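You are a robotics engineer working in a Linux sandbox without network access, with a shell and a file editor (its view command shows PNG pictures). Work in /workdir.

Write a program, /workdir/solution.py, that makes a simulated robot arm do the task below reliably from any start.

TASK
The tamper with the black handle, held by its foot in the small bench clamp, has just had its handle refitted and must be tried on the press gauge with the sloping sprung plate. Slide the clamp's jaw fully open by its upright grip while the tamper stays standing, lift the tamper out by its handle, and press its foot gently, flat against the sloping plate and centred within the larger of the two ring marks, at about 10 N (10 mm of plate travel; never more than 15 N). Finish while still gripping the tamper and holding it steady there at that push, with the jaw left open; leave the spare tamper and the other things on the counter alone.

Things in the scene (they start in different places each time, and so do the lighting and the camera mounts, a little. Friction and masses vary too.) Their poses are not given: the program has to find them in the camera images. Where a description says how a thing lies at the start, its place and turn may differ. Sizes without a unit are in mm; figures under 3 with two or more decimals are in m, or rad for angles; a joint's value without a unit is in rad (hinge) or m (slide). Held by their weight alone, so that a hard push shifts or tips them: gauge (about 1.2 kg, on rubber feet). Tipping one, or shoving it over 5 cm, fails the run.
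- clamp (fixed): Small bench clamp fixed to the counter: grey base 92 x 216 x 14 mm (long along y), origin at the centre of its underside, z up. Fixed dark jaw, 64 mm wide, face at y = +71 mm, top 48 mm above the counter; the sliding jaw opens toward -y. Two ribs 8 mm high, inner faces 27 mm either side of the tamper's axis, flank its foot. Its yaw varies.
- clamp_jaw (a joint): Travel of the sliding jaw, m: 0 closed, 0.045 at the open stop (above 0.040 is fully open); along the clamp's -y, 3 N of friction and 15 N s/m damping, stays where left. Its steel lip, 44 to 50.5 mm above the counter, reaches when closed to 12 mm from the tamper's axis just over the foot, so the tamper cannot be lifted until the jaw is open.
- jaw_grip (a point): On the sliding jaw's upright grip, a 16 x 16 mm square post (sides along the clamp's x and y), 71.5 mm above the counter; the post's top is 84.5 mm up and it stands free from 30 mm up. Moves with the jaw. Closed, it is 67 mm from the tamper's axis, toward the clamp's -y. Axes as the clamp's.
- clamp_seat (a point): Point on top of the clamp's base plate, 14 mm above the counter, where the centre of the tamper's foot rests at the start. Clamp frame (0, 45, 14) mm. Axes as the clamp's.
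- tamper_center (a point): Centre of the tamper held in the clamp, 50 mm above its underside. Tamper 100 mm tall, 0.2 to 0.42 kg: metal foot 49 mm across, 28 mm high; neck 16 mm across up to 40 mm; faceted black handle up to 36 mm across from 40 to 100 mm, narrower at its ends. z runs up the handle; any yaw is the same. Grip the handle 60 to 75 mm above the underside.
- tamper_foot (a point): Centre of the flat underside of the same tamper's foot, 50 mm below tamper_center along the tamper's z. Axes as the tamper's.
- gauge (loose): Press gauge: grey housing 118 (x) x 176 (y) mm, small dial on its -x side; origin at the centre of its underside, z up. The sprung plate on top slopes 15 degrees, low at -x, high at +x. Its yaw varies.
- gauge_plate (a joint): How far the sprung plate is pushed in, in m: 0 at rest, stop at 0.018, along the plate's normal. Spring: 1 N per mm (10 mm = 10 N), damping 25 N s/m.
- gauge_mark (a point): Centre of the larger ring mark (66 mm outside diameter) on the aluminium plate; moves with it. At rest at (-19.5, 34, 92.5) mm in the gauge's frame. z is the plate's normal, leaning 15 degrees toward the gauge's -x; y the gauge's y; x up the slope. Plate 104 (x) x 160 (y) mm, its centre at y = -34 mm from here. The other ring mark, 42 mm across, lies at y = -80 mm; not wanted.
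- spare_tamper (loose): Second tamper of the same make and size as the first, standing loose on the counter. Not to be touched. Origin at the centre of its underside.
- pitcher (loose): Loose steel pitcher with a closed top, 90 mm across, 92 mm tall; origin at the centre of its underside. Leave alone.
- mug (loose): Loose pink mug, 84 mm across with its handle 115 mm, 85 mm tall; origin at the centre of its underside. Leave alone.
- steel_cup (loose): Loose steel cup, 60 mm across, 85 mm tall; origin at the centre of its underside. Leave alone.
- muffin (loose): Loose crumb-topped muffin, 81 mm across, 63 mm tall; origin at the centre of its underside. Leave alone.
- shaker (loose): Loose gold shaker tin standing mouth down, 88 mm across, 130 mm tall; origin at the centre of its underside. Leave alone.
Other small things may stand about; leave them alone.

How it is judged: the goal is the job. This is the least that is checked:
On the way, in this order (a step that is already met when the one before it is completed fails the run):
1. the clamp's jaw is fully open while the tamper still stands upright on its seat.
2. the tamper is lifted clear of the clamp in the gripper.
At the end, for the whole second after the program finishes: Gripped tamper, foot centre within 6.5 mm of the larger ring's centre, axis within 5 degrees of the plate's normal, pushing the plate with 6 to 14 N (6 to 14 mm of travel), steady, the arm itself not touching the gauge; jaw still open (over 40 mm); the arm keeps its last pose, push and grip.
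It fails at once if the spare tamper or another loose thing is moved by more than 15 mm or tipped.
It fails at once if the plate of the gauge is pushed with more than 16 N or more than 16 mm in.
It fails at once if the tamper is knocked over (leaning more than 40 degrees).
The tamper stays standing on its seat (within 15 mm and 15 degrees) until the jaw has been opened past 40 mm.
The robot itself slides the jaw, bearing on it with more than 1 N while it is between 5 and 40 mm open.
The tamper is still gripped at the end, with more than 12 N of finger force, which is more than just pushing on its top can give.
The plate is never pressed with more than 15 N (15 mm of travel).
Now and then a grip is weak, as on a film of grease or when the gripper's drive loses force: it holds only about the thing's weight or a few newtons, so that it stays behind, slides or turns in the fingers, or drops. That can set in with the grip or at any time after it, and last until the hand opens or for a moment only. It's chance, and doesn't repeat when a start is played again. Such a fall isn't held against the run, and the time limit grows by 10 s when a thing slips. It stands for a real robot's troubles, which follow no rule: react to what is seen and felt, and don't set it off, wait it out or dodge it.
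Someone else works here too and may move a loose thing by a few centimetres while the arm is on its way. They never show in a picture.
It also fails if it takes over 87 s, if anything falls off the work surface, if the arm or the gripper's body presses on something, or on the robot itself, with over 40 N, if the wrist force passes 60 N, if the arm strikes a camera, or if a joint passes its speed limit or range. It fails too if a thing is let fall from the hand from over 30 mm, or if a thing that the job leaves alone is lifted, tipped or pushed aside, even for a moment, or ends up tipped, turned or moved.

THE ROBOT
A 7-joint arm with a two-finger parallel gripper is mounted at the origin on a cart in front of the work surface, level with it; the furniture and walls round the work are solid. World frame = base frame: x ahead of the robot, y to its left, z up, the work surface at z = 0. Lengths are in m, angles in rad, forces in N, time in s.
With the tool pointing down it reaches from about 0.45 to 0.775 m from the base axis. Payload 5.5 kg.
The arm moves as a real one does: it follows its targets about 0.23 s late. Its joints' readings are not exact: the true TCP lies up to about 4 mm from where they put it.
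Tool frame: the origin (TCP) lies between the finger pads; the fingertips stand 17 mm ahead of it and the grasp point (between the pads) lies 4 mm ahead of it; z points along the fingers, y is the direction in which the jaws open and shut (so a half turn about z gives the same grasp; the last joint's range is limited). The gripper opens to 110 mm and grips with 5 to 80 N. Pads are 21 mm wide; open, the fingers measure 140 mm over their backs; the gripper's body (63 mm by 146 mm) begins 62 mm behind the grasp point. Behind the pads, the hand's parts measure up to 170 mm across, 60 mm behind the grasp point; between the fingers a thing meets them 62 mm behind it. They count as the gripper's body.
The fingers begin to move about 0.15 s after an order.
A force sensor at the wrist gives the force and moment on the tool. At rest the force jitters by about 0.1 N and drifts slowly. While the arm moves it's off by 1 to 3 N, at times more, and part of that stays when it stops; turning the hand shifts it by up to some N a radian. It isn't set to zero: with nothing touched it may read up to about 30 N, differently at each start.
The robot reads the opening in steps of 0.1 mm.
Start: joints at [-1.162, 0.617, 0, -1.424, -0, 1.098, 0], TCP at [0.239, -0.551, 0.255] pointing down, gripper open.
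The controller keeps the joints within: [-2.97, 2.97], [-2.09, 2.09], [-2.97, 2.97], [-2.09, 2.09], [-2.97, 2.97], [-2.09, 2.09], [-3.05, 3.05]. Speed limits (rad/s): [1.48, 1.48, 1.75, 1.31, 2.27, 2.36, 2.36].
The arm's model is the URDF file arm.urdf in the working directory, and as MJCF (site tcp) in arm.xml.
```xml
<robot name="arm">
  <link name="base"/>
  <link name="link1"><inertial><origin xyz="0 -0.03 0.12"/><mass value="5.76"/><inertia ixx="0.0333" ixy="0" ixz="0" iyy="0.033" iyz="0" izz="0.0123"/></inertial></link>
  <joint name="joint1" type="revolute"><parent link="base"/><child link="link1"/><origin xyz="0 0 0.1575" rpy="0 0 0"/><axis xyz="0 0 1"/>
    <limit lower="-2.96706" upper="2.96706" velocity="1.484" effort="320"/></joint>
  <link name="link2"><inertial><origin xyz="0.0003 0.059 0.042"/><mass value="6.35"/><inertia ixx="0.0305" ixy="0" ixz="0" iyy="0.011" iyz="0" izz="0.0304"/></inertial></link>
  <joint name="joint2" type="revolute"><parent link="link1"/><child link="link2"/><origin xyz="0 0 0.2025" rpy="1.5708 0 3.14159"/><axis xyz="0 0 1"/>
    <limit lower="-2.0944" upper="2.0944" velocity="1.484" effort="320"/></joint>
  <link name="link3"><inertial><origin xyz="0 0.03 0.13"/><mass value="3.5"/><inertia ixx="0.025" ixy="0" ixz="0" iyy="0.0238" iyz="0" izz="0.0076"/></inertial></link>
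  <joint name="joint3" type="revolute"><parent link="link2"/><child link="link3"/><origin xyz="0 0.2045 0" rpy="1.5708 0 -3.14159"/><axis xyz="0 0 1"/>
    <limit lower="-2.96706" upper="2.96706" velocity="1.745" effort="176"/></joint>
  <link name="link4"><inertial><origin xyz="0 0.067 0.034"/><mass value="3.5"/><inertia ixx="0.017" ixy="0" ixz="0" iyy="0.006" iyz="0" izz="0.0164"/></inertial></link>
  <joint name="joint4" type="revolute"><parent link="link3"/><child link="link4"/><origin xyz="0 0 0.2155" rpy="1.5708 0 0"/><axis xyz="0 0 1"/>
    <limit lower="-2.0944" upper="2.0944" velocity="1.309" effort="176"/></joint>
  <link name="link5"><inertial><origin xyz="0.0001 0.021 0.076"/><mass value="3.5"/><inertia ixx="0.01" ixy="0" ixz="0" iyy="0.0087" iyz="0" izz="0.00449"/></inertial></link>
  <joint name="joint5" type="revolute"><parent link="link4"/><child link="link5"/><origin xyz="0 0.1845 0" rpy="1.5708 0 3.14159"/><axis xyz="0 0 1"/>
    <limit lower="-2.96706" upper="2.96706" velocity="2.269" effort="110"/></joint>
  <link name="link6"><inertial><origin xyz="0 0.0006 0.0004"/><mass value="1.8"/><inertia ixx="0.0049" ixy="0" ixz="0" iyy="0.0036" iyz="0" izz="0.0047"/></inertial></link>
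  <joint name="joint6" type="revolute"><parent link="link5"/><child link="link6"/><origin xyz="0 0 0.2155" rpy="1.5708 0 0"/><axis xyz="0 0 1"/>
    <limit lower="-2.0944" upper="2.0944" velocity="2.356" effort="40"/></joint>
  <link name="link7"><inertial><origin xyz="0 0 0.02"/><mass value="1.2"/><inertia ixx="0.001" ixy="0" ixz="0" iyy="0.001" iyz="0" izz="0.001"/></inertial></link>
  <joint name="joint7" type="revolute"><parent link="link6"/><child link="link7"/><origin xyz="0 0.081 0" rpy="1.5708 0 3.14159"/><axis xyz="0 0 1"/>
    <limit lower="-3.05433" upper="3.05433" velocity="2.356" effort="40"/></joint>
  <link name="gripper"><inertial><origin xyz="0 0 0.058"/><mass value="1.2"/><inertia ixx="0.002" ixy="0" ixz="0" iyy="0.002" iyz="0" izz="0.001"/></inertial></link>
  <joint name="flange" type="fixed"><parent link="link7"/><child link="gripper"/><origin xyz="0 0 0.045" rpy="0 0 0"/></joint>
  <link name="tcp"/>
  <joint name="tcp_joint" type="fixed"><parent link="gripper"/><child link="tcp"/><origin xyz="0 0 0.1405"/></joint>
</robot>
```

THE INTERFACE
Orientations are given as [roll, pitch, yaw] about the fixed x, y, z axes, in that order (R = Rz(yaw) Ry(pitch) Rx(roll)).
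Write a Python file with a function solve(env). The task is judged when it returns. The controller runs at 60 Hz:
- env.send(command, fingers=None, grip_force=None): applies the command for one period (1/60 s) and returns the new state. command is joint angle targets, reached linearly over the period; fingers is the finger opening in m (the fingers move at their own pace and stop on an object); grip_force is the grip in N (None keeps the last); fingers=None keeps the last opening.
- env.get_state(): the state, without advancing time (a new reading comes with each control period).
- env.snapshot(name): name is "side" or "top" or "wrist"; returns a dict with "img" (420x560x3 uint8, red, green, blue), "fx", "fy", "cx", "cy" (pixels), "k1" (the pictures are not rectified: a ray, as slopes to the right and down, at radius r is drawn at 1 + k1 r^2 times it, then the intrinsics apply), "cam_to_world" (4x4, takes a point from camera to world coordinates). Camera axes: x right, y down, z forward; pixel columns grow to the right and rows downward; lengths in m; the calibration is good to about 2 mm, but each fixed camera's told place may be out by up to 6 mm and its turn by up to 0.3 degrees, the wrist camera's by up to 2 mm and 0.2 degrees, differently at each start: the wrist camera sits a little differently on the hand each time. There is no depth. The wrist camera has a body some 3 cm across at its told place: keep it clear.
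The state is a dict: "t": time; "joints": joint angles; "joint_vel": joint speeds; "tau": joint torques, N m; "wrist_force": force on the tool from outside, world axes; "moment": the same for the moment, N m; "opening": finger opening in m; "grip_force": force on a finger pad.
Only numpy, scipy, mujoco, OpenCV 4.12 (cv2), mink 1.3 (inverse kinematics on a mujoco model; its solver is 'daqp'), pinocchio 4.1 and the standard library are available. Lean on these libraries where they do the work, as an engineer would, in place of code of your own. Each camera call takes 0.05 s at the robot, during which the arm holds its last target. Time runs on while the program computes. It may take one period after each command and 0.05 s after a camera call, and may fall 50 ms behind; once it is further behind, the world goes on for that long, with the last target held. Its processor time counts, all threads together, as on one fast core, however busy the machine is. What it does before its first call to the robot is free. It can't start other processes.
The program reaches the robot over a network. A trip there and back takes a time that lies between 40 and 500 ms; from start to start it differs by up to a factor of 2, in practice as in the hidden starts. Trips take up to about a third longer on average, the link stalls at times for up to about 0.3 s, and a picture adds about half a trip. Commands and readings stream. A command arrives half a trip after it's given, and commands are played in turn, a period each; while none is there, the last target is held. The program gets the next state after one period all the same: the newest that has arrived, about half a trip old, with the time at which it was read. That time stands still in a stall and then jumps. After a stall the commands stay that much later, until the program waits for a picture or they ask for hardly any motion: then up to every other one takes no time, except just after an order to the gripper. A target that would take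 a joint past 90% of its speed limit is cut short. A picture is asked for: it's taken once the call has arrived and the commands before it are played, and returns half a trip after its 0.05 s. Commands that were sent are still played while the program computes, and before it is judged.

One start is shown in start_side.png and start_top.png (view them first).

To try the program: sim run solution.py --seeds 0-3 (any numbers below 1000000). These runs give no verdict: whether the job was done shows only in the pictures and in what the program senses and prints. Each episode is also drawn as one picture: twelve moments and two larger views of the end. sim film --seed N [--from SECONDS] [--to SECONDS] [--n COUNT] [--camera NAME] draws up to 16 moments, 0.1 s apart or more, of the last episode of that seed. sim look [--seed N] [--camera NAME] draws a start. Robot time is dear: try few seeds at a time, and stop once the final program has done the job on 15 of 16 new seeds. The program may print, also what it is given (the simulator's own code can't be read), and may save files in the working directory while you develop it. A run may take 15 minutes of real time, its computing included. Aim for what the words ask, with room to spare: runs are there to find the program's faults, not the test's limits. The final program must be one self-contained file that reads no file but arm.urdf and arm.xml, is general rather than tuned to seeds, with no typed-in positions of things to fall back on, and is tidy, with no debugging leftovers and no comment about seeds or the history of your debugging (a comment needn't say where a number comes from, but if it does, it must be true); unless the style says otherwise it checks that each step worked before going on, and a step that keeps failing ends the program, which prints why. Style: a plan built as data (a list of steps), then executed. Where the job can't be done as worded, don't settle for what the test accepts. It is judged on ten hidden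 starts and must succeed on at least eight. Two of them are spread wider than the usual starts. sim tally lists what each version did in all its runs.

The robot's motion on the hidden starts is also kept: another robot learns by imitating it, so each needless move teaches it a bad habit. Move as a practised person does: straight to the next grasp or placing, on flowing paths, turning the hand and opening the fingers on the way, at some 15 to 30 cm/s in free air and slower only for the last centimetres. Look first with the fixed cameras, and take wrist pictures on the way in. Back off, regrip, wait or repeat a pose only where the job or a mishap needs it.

View /workdir/start_side.png

View /workdir/start_top.png

```bash
cd /workdir; ls -la; cat arm.xml; sim --help; nproc
```

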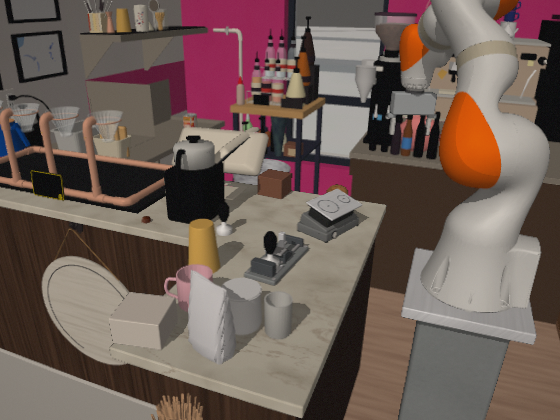

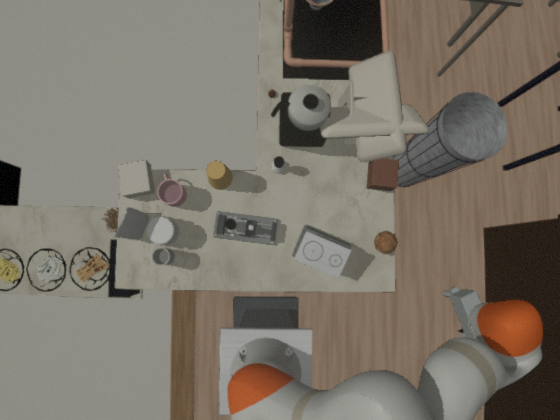

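```text
total 680
drwxr-xr-x  3 agent agent   4096 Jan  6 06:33 .
drwxr-xr-x 23 root  root    4096 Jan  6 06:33 ..
-rw-r--r--  1 agent agent   3287 Jan  1  1970 arm.urdf
-rw-r--r--  1 agent agent   2241 Jan  1  1970 arm.xml
drwxr-xr-x  2 agent agent   4096 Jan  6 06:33 pics
-rw-r--r--  1 agent agent 335195 Jan  1  1970 start_side.png
-rw-r--r--  1 agent agent 338045 Jan  1  1970 start_top.png
<mujoco model="arm">
  <compiler angle="radian" eulerseq="XYZ"/>
  <worldbody>
    <body name="link1" pos="0 0 0.1575" euler="0 0 0">
      <joint name="joint1" axis="0 0 1" range="-2.96706 2.96706" armature="6.61"/>
      <inertial pos="0 -0.03 0.12" mass="5.76" fullinertia="0.0333 0.033 0.0123 0 0 0"/>
      <body name="link2" pos="0 0 0.2025" euler="1.5708 0 3.14159">
        <joint name="joint2" axis="0 0 1" range="-2.0944 2.0944" armature="6.61"/>
        <inertial pos="0.0003 0.059 0.042" mass="6.35" fullinertia="0.0305 0.011 0.0304 0 0 0"/>
        <body name="link3" pos="0 0.2045 0" euler="1.5708 0 -3.14159">
          <joint name="joint3" axis="0 0 1" range="-2.96706 2.96706" armature="3.13"/>
          <inertial pos="0 0.03 0.13" mass="3.5" fullinertia="0.025 0.0238 0.0076 0 0 0"/>
          <body name="link4" pos="0 0 0.2155" euler="1.5708 0 0">
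            <joint name="joint4" axis="0 0 1" range="-2.0944 2.0944" armature="3.13"/>
            <inertial pos="0 0.067 0.034" mass="3.5" fullinertia="0.017 0.006 0.0164 0 0 0"/>
            <body name="link5" pos="0 0.1845 0" euler="1.5708 0 3.14159">
              <joint name="joint5" axis="0 0 1" range="-2.96706 2.96706" armature="1.76"/>
              <inertial pos="0.0001 0.021 0.076" mass="3.5" fullinertia="0.01 0.0087 0.00449 0 0 0"/>
              <body name="link6" pos="0 0 0.2155" euler="1.5708 0 0">
                <joint name="joint6" axis="0 0 1" range="-2.0944 2.0944" armature="0.514"/>
                <inertial pos="0 0.0006 0.0004" mass="1.8" fullinertia="0.0049 0.0036 0.0047 0 0 0"/>
                <body name="link7" pos="0 0.081 0" euler="1.5708 0 3.14159">
                  <joint name="joint7" axis="0 0 1" range="-3.05433 3.05433" armature="0.504"/>
                  <inertial pos="0 0 0.02" mass="1.2" fullinertia="0.001 0.001 0.001 0 0 0"/>
                  <body name="gripper" pos="0 0 0.045" euler="0 0 0">
                    <inertial pos="0 0 0.058" mass="1.2" diaginertia="0.002 0.002 0.001"/>
                    <site name="tcp" pos="0 0 0.1405"/>
                  </body>
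                </body>
              </body>
            </body>
          </body>
        </body>
      </body>
    </body>
  </worldbody>
</mujoco>usage: sim [-h] {run,look,film,tally} ...

positional arguments:
  {run,look,film,tally}

options:
  -h, --help            show this help message and exit
4
```

```bash
cd /workdir; sim run --help; sim look --help; sim film --help; sim tally --help; for s in 1 2 3; do sim look --seed $s; done; sim look --seed 1 --camera wrist; ls pics; python -c "import mujoco,scipy,numpy;print(mujoco.__version__,scipy.__version__,numpy.__version__)"; python -c "import matplotlib"
```

```text
usage: sim run [-h] [--seeds SEEDS] [--film] program

positional arguments:
  program

options:
  -h, --help     show this help message and exit
  --seeds SEEDS
  --film
usage: sim look [-h] [--seed SEED] [--camera CAMERA]

options:
  -h, --help       show this help message and exit
  --seed SEED
  --camera CAMERA
usage: sim film [-h] [--seed SEED] [--from START] [--to STOP] [--n N]
                [--camera CAMERA]

options:
  -h, --help       show this help message and exit
  --seed SEED
  --from START
  --to STOP
  --n N
  --camera CAMERA
usage: sim tally [-h] [program]

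positional arguments:
  program

options:
  -h, --help  show this help message and exit
picture: /workdir/pics/look_1.png
picture: /workdir/pics/look_2.png
picture: /workdir/pics/look_3.png
picture: /workdir/pics/look_4.png
look_1.png
look_2.png
look_3.png
look_4.png
3.10.0 1.16.1 2.3.5
Traceback (most recent call last):
  File "<string>", line 1, in <module>
    import matplotlib
ModuleNotFoundError: No module named 'matplotlib'
```

View /workdir/pics/look_1.png

View /workdir/pics/look_2.png

View /workdir/pics/look_3.png

View /workdir/pics/look_4.png

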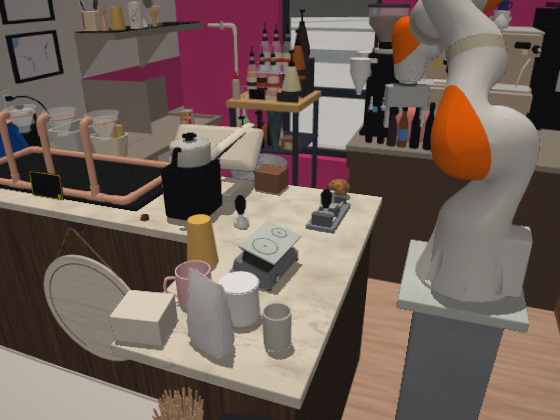

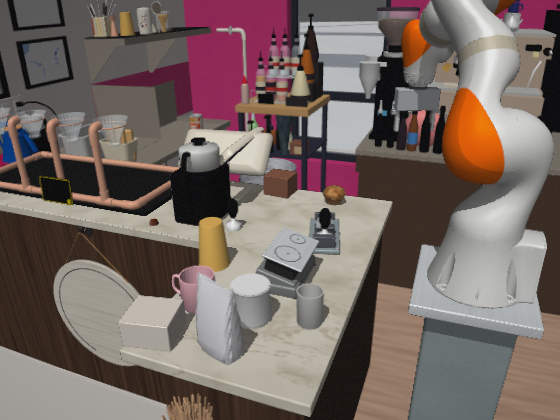

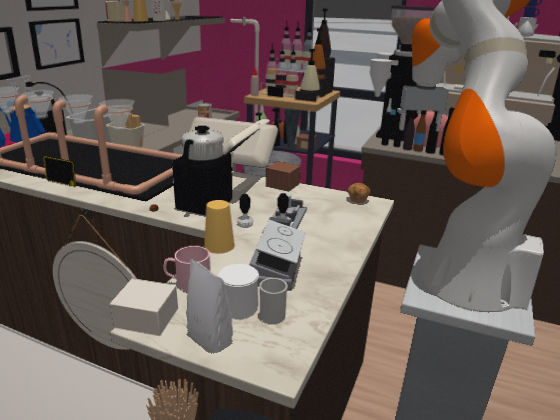

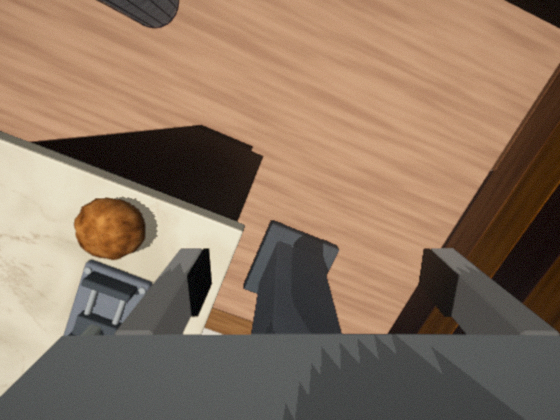

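```bash
cd /workdir; mkdir -p data; cat > cap.py <<'E'
import pickle, numpy as np, time, glob
def solve(env):
    s=env.get_state(); d={'state':s}
    for c in ('top','side','wrist'):
        d[c]=env.snapshot(c); print(c, env.get_state()['t'])
    n=len(glob.glob('data/start_*.pkl'))
    pickle.dump(d,open('data/start_%d_%d.pkl'%(n,int(time.time()*1000)%100000),'wb'))
    np.set_printoptions(precision=4,suppress=True)
    print(n,s)
    for c in ('top','side','wrist'): print({k:v for k,v in d[c].items() if k!='img'})
E
sim run cap.py --seeds 0-1; ls data
for s in 4 5 6 7 8 9 10 11 12 13 14 15; do sim look --seed $s --camera top; done
```

```text
seed 0: ran (2.39 s)
  peaks (forces smoothed over 0.04 s; joint_speed as a share of its limit): {'wrist_N': 0.04, 'joint_speed': 0.0}
  printed:
    top 0.25
    side 0.5917
    wrist 0.9917
    1 {'t': 0.0, 'joints': array([-1.162 ,  0.6173,  0.    , -1.4244,  0.    ,  1.0983,  0.    ]), 'joint_vel': array([-0.0009, -0.0003, -0.0009,  0.0001,  0.0005,  0.001 ,  0.0002]), 'tau': array([ -0.0267, -60.4707,  -0.4387,  24.7846,  -0.6384,  -0.0195,
             0.0247]), 'wrist_force': array([  8.7909,  17.1525, -28.7467]), 'moment': array([ 0.6199, -0.5754, -0.1571]), 'grip_force': 0.0, 'opening': 0.11054800000000001}
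    {'fx': 399.3585122199846, 'fy': 399.3585122199846, 'cx': 274.27298708988485, 'cy': 209.43264400643113, 'k1': -0.11822035149529891, 'cam_to_world': array([[ 0.0027, -0.9962,  0.0869,  0.439 ],
           [-1.    , -0.0028, -0.0014,  0.0076],
           [ 0.0017, -0.0869, -0.9962,  1.3928],
           [ 0.    ,  0.    ,  0.    ,  1.    ]])}
    {'fx': 458.9979604826567, 'fy': 458.9979604826567, 'cx': 275.9788502967739, 'cy': 216.48554744111553, 'k1': -0.07455833713324539, 'cam_to_world': array([[-0.9325, -0.1396,  0.3331,  0.0896],
           [-0.3609,  0.3946, -0.845 ,  1.1042],
           [-0.0135, -0.9082, -0.4183,  0.6393],
           [ 0.    ,  0.    ,  0.    ,  1.    ]])}
    {'fx': 292.1120598784397, 'fy': 292.1120598784397, 'cx': 284.72786178634107, 'cy': 203.5279800405201, 'k1': 0.019290675963463975, 'cam_to_world': array([[-0.9175, -0.3801, -0.1172,  0.2842],
           [-0.3977,  0.8771,  0.2691, -0.6128],
           [ 0.0005,  0.2935, -0.956 ,  0.3752],
           [ 0.    ,  0.    ,  0.    ,  1.    ]])}
seed 1: ran (2.53 s)
  peaks (forces smoothed over 0.04 s; joint_speed as a share of its limit): {'wrist_N': 0.04, 'joint_speed': 0.0}
  printed:
    top 0.2833
    side 0.6167
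    wrist 1.1
    0 {'t': 0.0, 'joints': array([-1.162 ,  0.6173,  0.    , -1.4244,  0.    ,  1.0983, -0.    ]), 'joint_vel': array([-0.0007,  0.0001,  0.0009,  0.001 ,  0.0006,  0.0002,  0.0004]), 'tau': array([ -0.0231, -60.4438,  -0.4258,  24.8165,  -0.6145,  -0.0092,
             0.0243]), 'wrist_force': array([  2.6251, -16.1692,  -7.4078]), 'moment': array([-0.2009, -0.0406, -0.0107]), 'grip_force': 0.0, 'opening': 0.11054800000000001}
    {'fx': 399.3585122199846, 'fy': 399.3585122199846, 'cx': 274.27298708988485, 'cy': 209.43264400643113, 'k1': -0.11822035149529891, 'cam_to_world': array([[-0.0193, -0.9979,  0.0624,  0.4387],
           [-0.9998,  0.0189, -0.0065, -0.0031],
           [ 0.0054, -0.0625, -0.998 ,  1.3884],
           [ 0.    ,  0.    ,  0.    ,  1.    ]])}
    {'fx': 458.9979604826567, 'fy': 458.9979604826567, 'cx': 275.9788502967739, 'cy': 216.48554744111553, 'k1': -0.07455833713324539, 'cam_to_world': array([[-0.9386, -0.1446,  0.3131,  0.1072],
           [-0.3448,  0.4121, -0.8434,  1.1092],
           [-0.0071, -0.8996, -0.4366,  0.6625],
           [ 0.    ,  0.    ,  0.    ,  1.    ]])}
    {'fx': 292.1120598784397, 'fy': 292.1120598784397, 'cx': 284.72786178634107, 'cy': 203.5279800405201, 'k1': 0.019290675963463975, 'cam_to_world': array([[-0.9175, -0.3801, -0.1172,  0.2842],
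           [-0.3977,  0.8771,  0.2691, -0.6128],
           [ 0.0005,  0.2935, -0.956 ,  0.3752],
           [ 0.    ,  0.    ,  0.    ,  1.    ]])}
2 run
start_0_94761.pkl
start_1_95315.pkl
picture: /workdir/pics/look_5.png
picture: /workdir/pics/look_6.png
picture: /workdir/pics/look_7.png
picture: /workdir/pics/look_8.png
picture: /workdir/pics/look_9.png
picture: /workdir/pics/look_10.png
picture: /workdir/pics/look_11.png
picture: /workdir/pics/look_12.png
picture: /workdir/pics/look_13.png
picture: /workdir/pics/look_14.png
picture: /workdir/pics/look_15.png
picture: /workdir/pics/look_16.png
```

```bash
cd /workdir; cat > m.py <<'E'
import cv2,numpy as np
ims=[cv2.resize(cv2.imread(f'pics/look_{i}.png')[110:310,130:420],None,fx=2,fy=2,interpolation=cv2.INTER_CUBIC) for i in range(5,17)]
cv2.imwrite('m.png',np.vstack([np.hstack(ims[i:i+3]) for i in range(0,12,3)]))
E
python m.py
```

View /workdir/m.png

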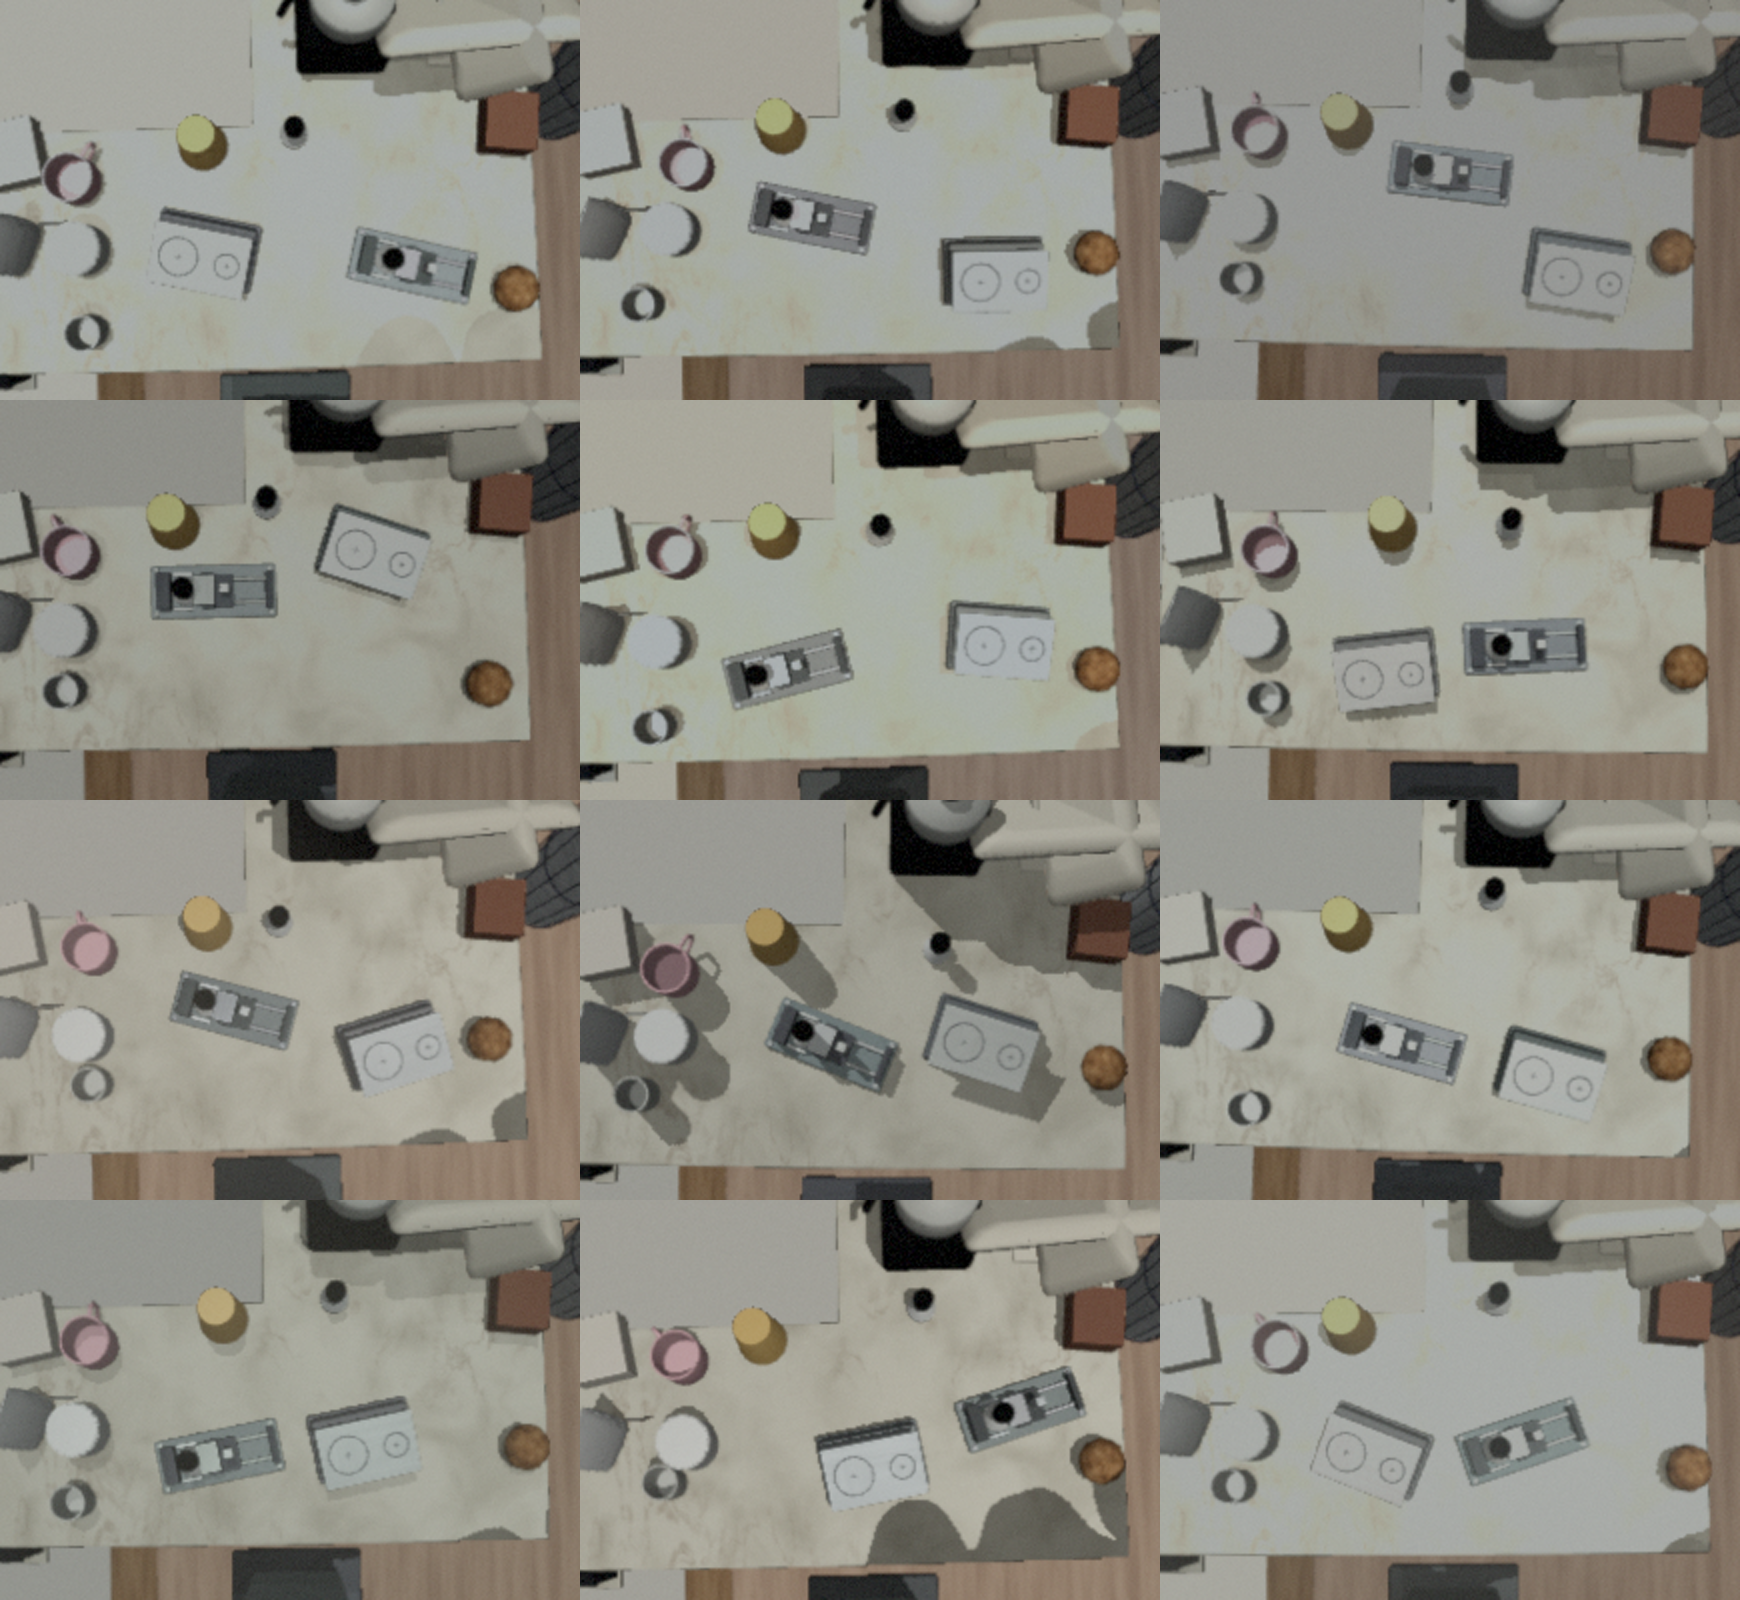

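```bash
cd /workdir; rm data/*; cat > cap.py <<'E'
import pickle, numpy as np, hashlib
def solve(env):
    s=env.get_state(); d={'state':s}
    for c in ('top','side'): d[c]=env.snapshot(c)
    tag=hashlib.md5(d['top']['cam_to_world'].tobytes()).hexdigest()[:6]
    pickle.dump(d,open('data/start_%s.pkl'%tag,'wb')); print(tag, env.get_state()['t'])
E
sim run cap.py --seeds 0-15 | grep -v -e peaks -e printed | paste - - | tee caplog.txt
python - <<'E'
import re,os
for l in open('caplog.txt'):
    m=re.match(r'seed (\d+).*\s([0-9a-f]{6}) ',l)
    if m: os.rename(f'data/start_{m[2]}.pkl',f'data/s{m[1]}.pkl')
E
cat > m.py <<'E'
import cv2,numpy as np,pickle
def proj(s,P):
    T=s['cam_to_world'];c=(P-T[:3,3])@T[:3,:3];r=c[...,:2]/c[...,2:]
    r=r*(1+s['k1']*(r**2).sum(-1,keepdims=True));return r*[s['fx'],s['fy']]+[s['cx'],s['cy']]
ims=[]
for i in range(16):
    s=pickle.load(open(f'data/s{i}.pkl','rb'))['top']
    X,Y=np.meshgrid(np.arange(.85,.25,-.002),np.arange(.45,-.45,-.002),indexing='ij')
    uv=proj(s,np.dstack([X,Y,X*0+.0925])).astype('f4')
    im=cv2.remap(s['img'][...,::-1],uv[...,0],uv[...,1],cv2.INTER_CUBIC).copy()
    for r in (.4,.5,.6,.7): cv2.circle(im,(225,425),int(r/.002),(0,0,255),1)
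    cv2.putText(im,str(i),(5,20),0,.7,(255,0,0),2)
    ims.append(im)
cv2.imwrite('m.png',np.vstack([np.hstack(ims[i:i+4]) for i in range(0,16,4)]))
E
python m.py
```

View /workdir/m.png

```text
seed 0: ran (2.01 s)	    e1ab09 0.5917
seed 1: ran (2.07 s)	    7efd27 0.6167
seed 2: ran (2.03 s)	    66c1d5 0.625
seed 3: ran (1.98 s)	    46b532 0.575
seed 4: ran (2.18 s)	    4c9f04 0.7667
seed 5: ran (2.35 s)	    6fc720 0.9167
seed 6: ran (2.13 s)	    a2958c 0.7167
seed 7: ran (2.32 s)	    33c7e5 0.875
seed 8: ran (2.2 s)	    9ea22a 0.7833
seed 9: ran (1.82 s)	    54ed64 0.4583
seed 10: ran (1.96 s)	    3b08b3 0.55
seed 11: ran (1.88 s)	    b2c21b 0.5083
seed 12: ran (2.12 s)	    32fca2 0.6833
seed 13: ran (1.9 s)	    21d7e3 0.5083
seed 14: ran (2.21 s)	    7ee5bd 0.7833
seed 15: ran (2.07 s)	    1640f5 0.675
16 run
```

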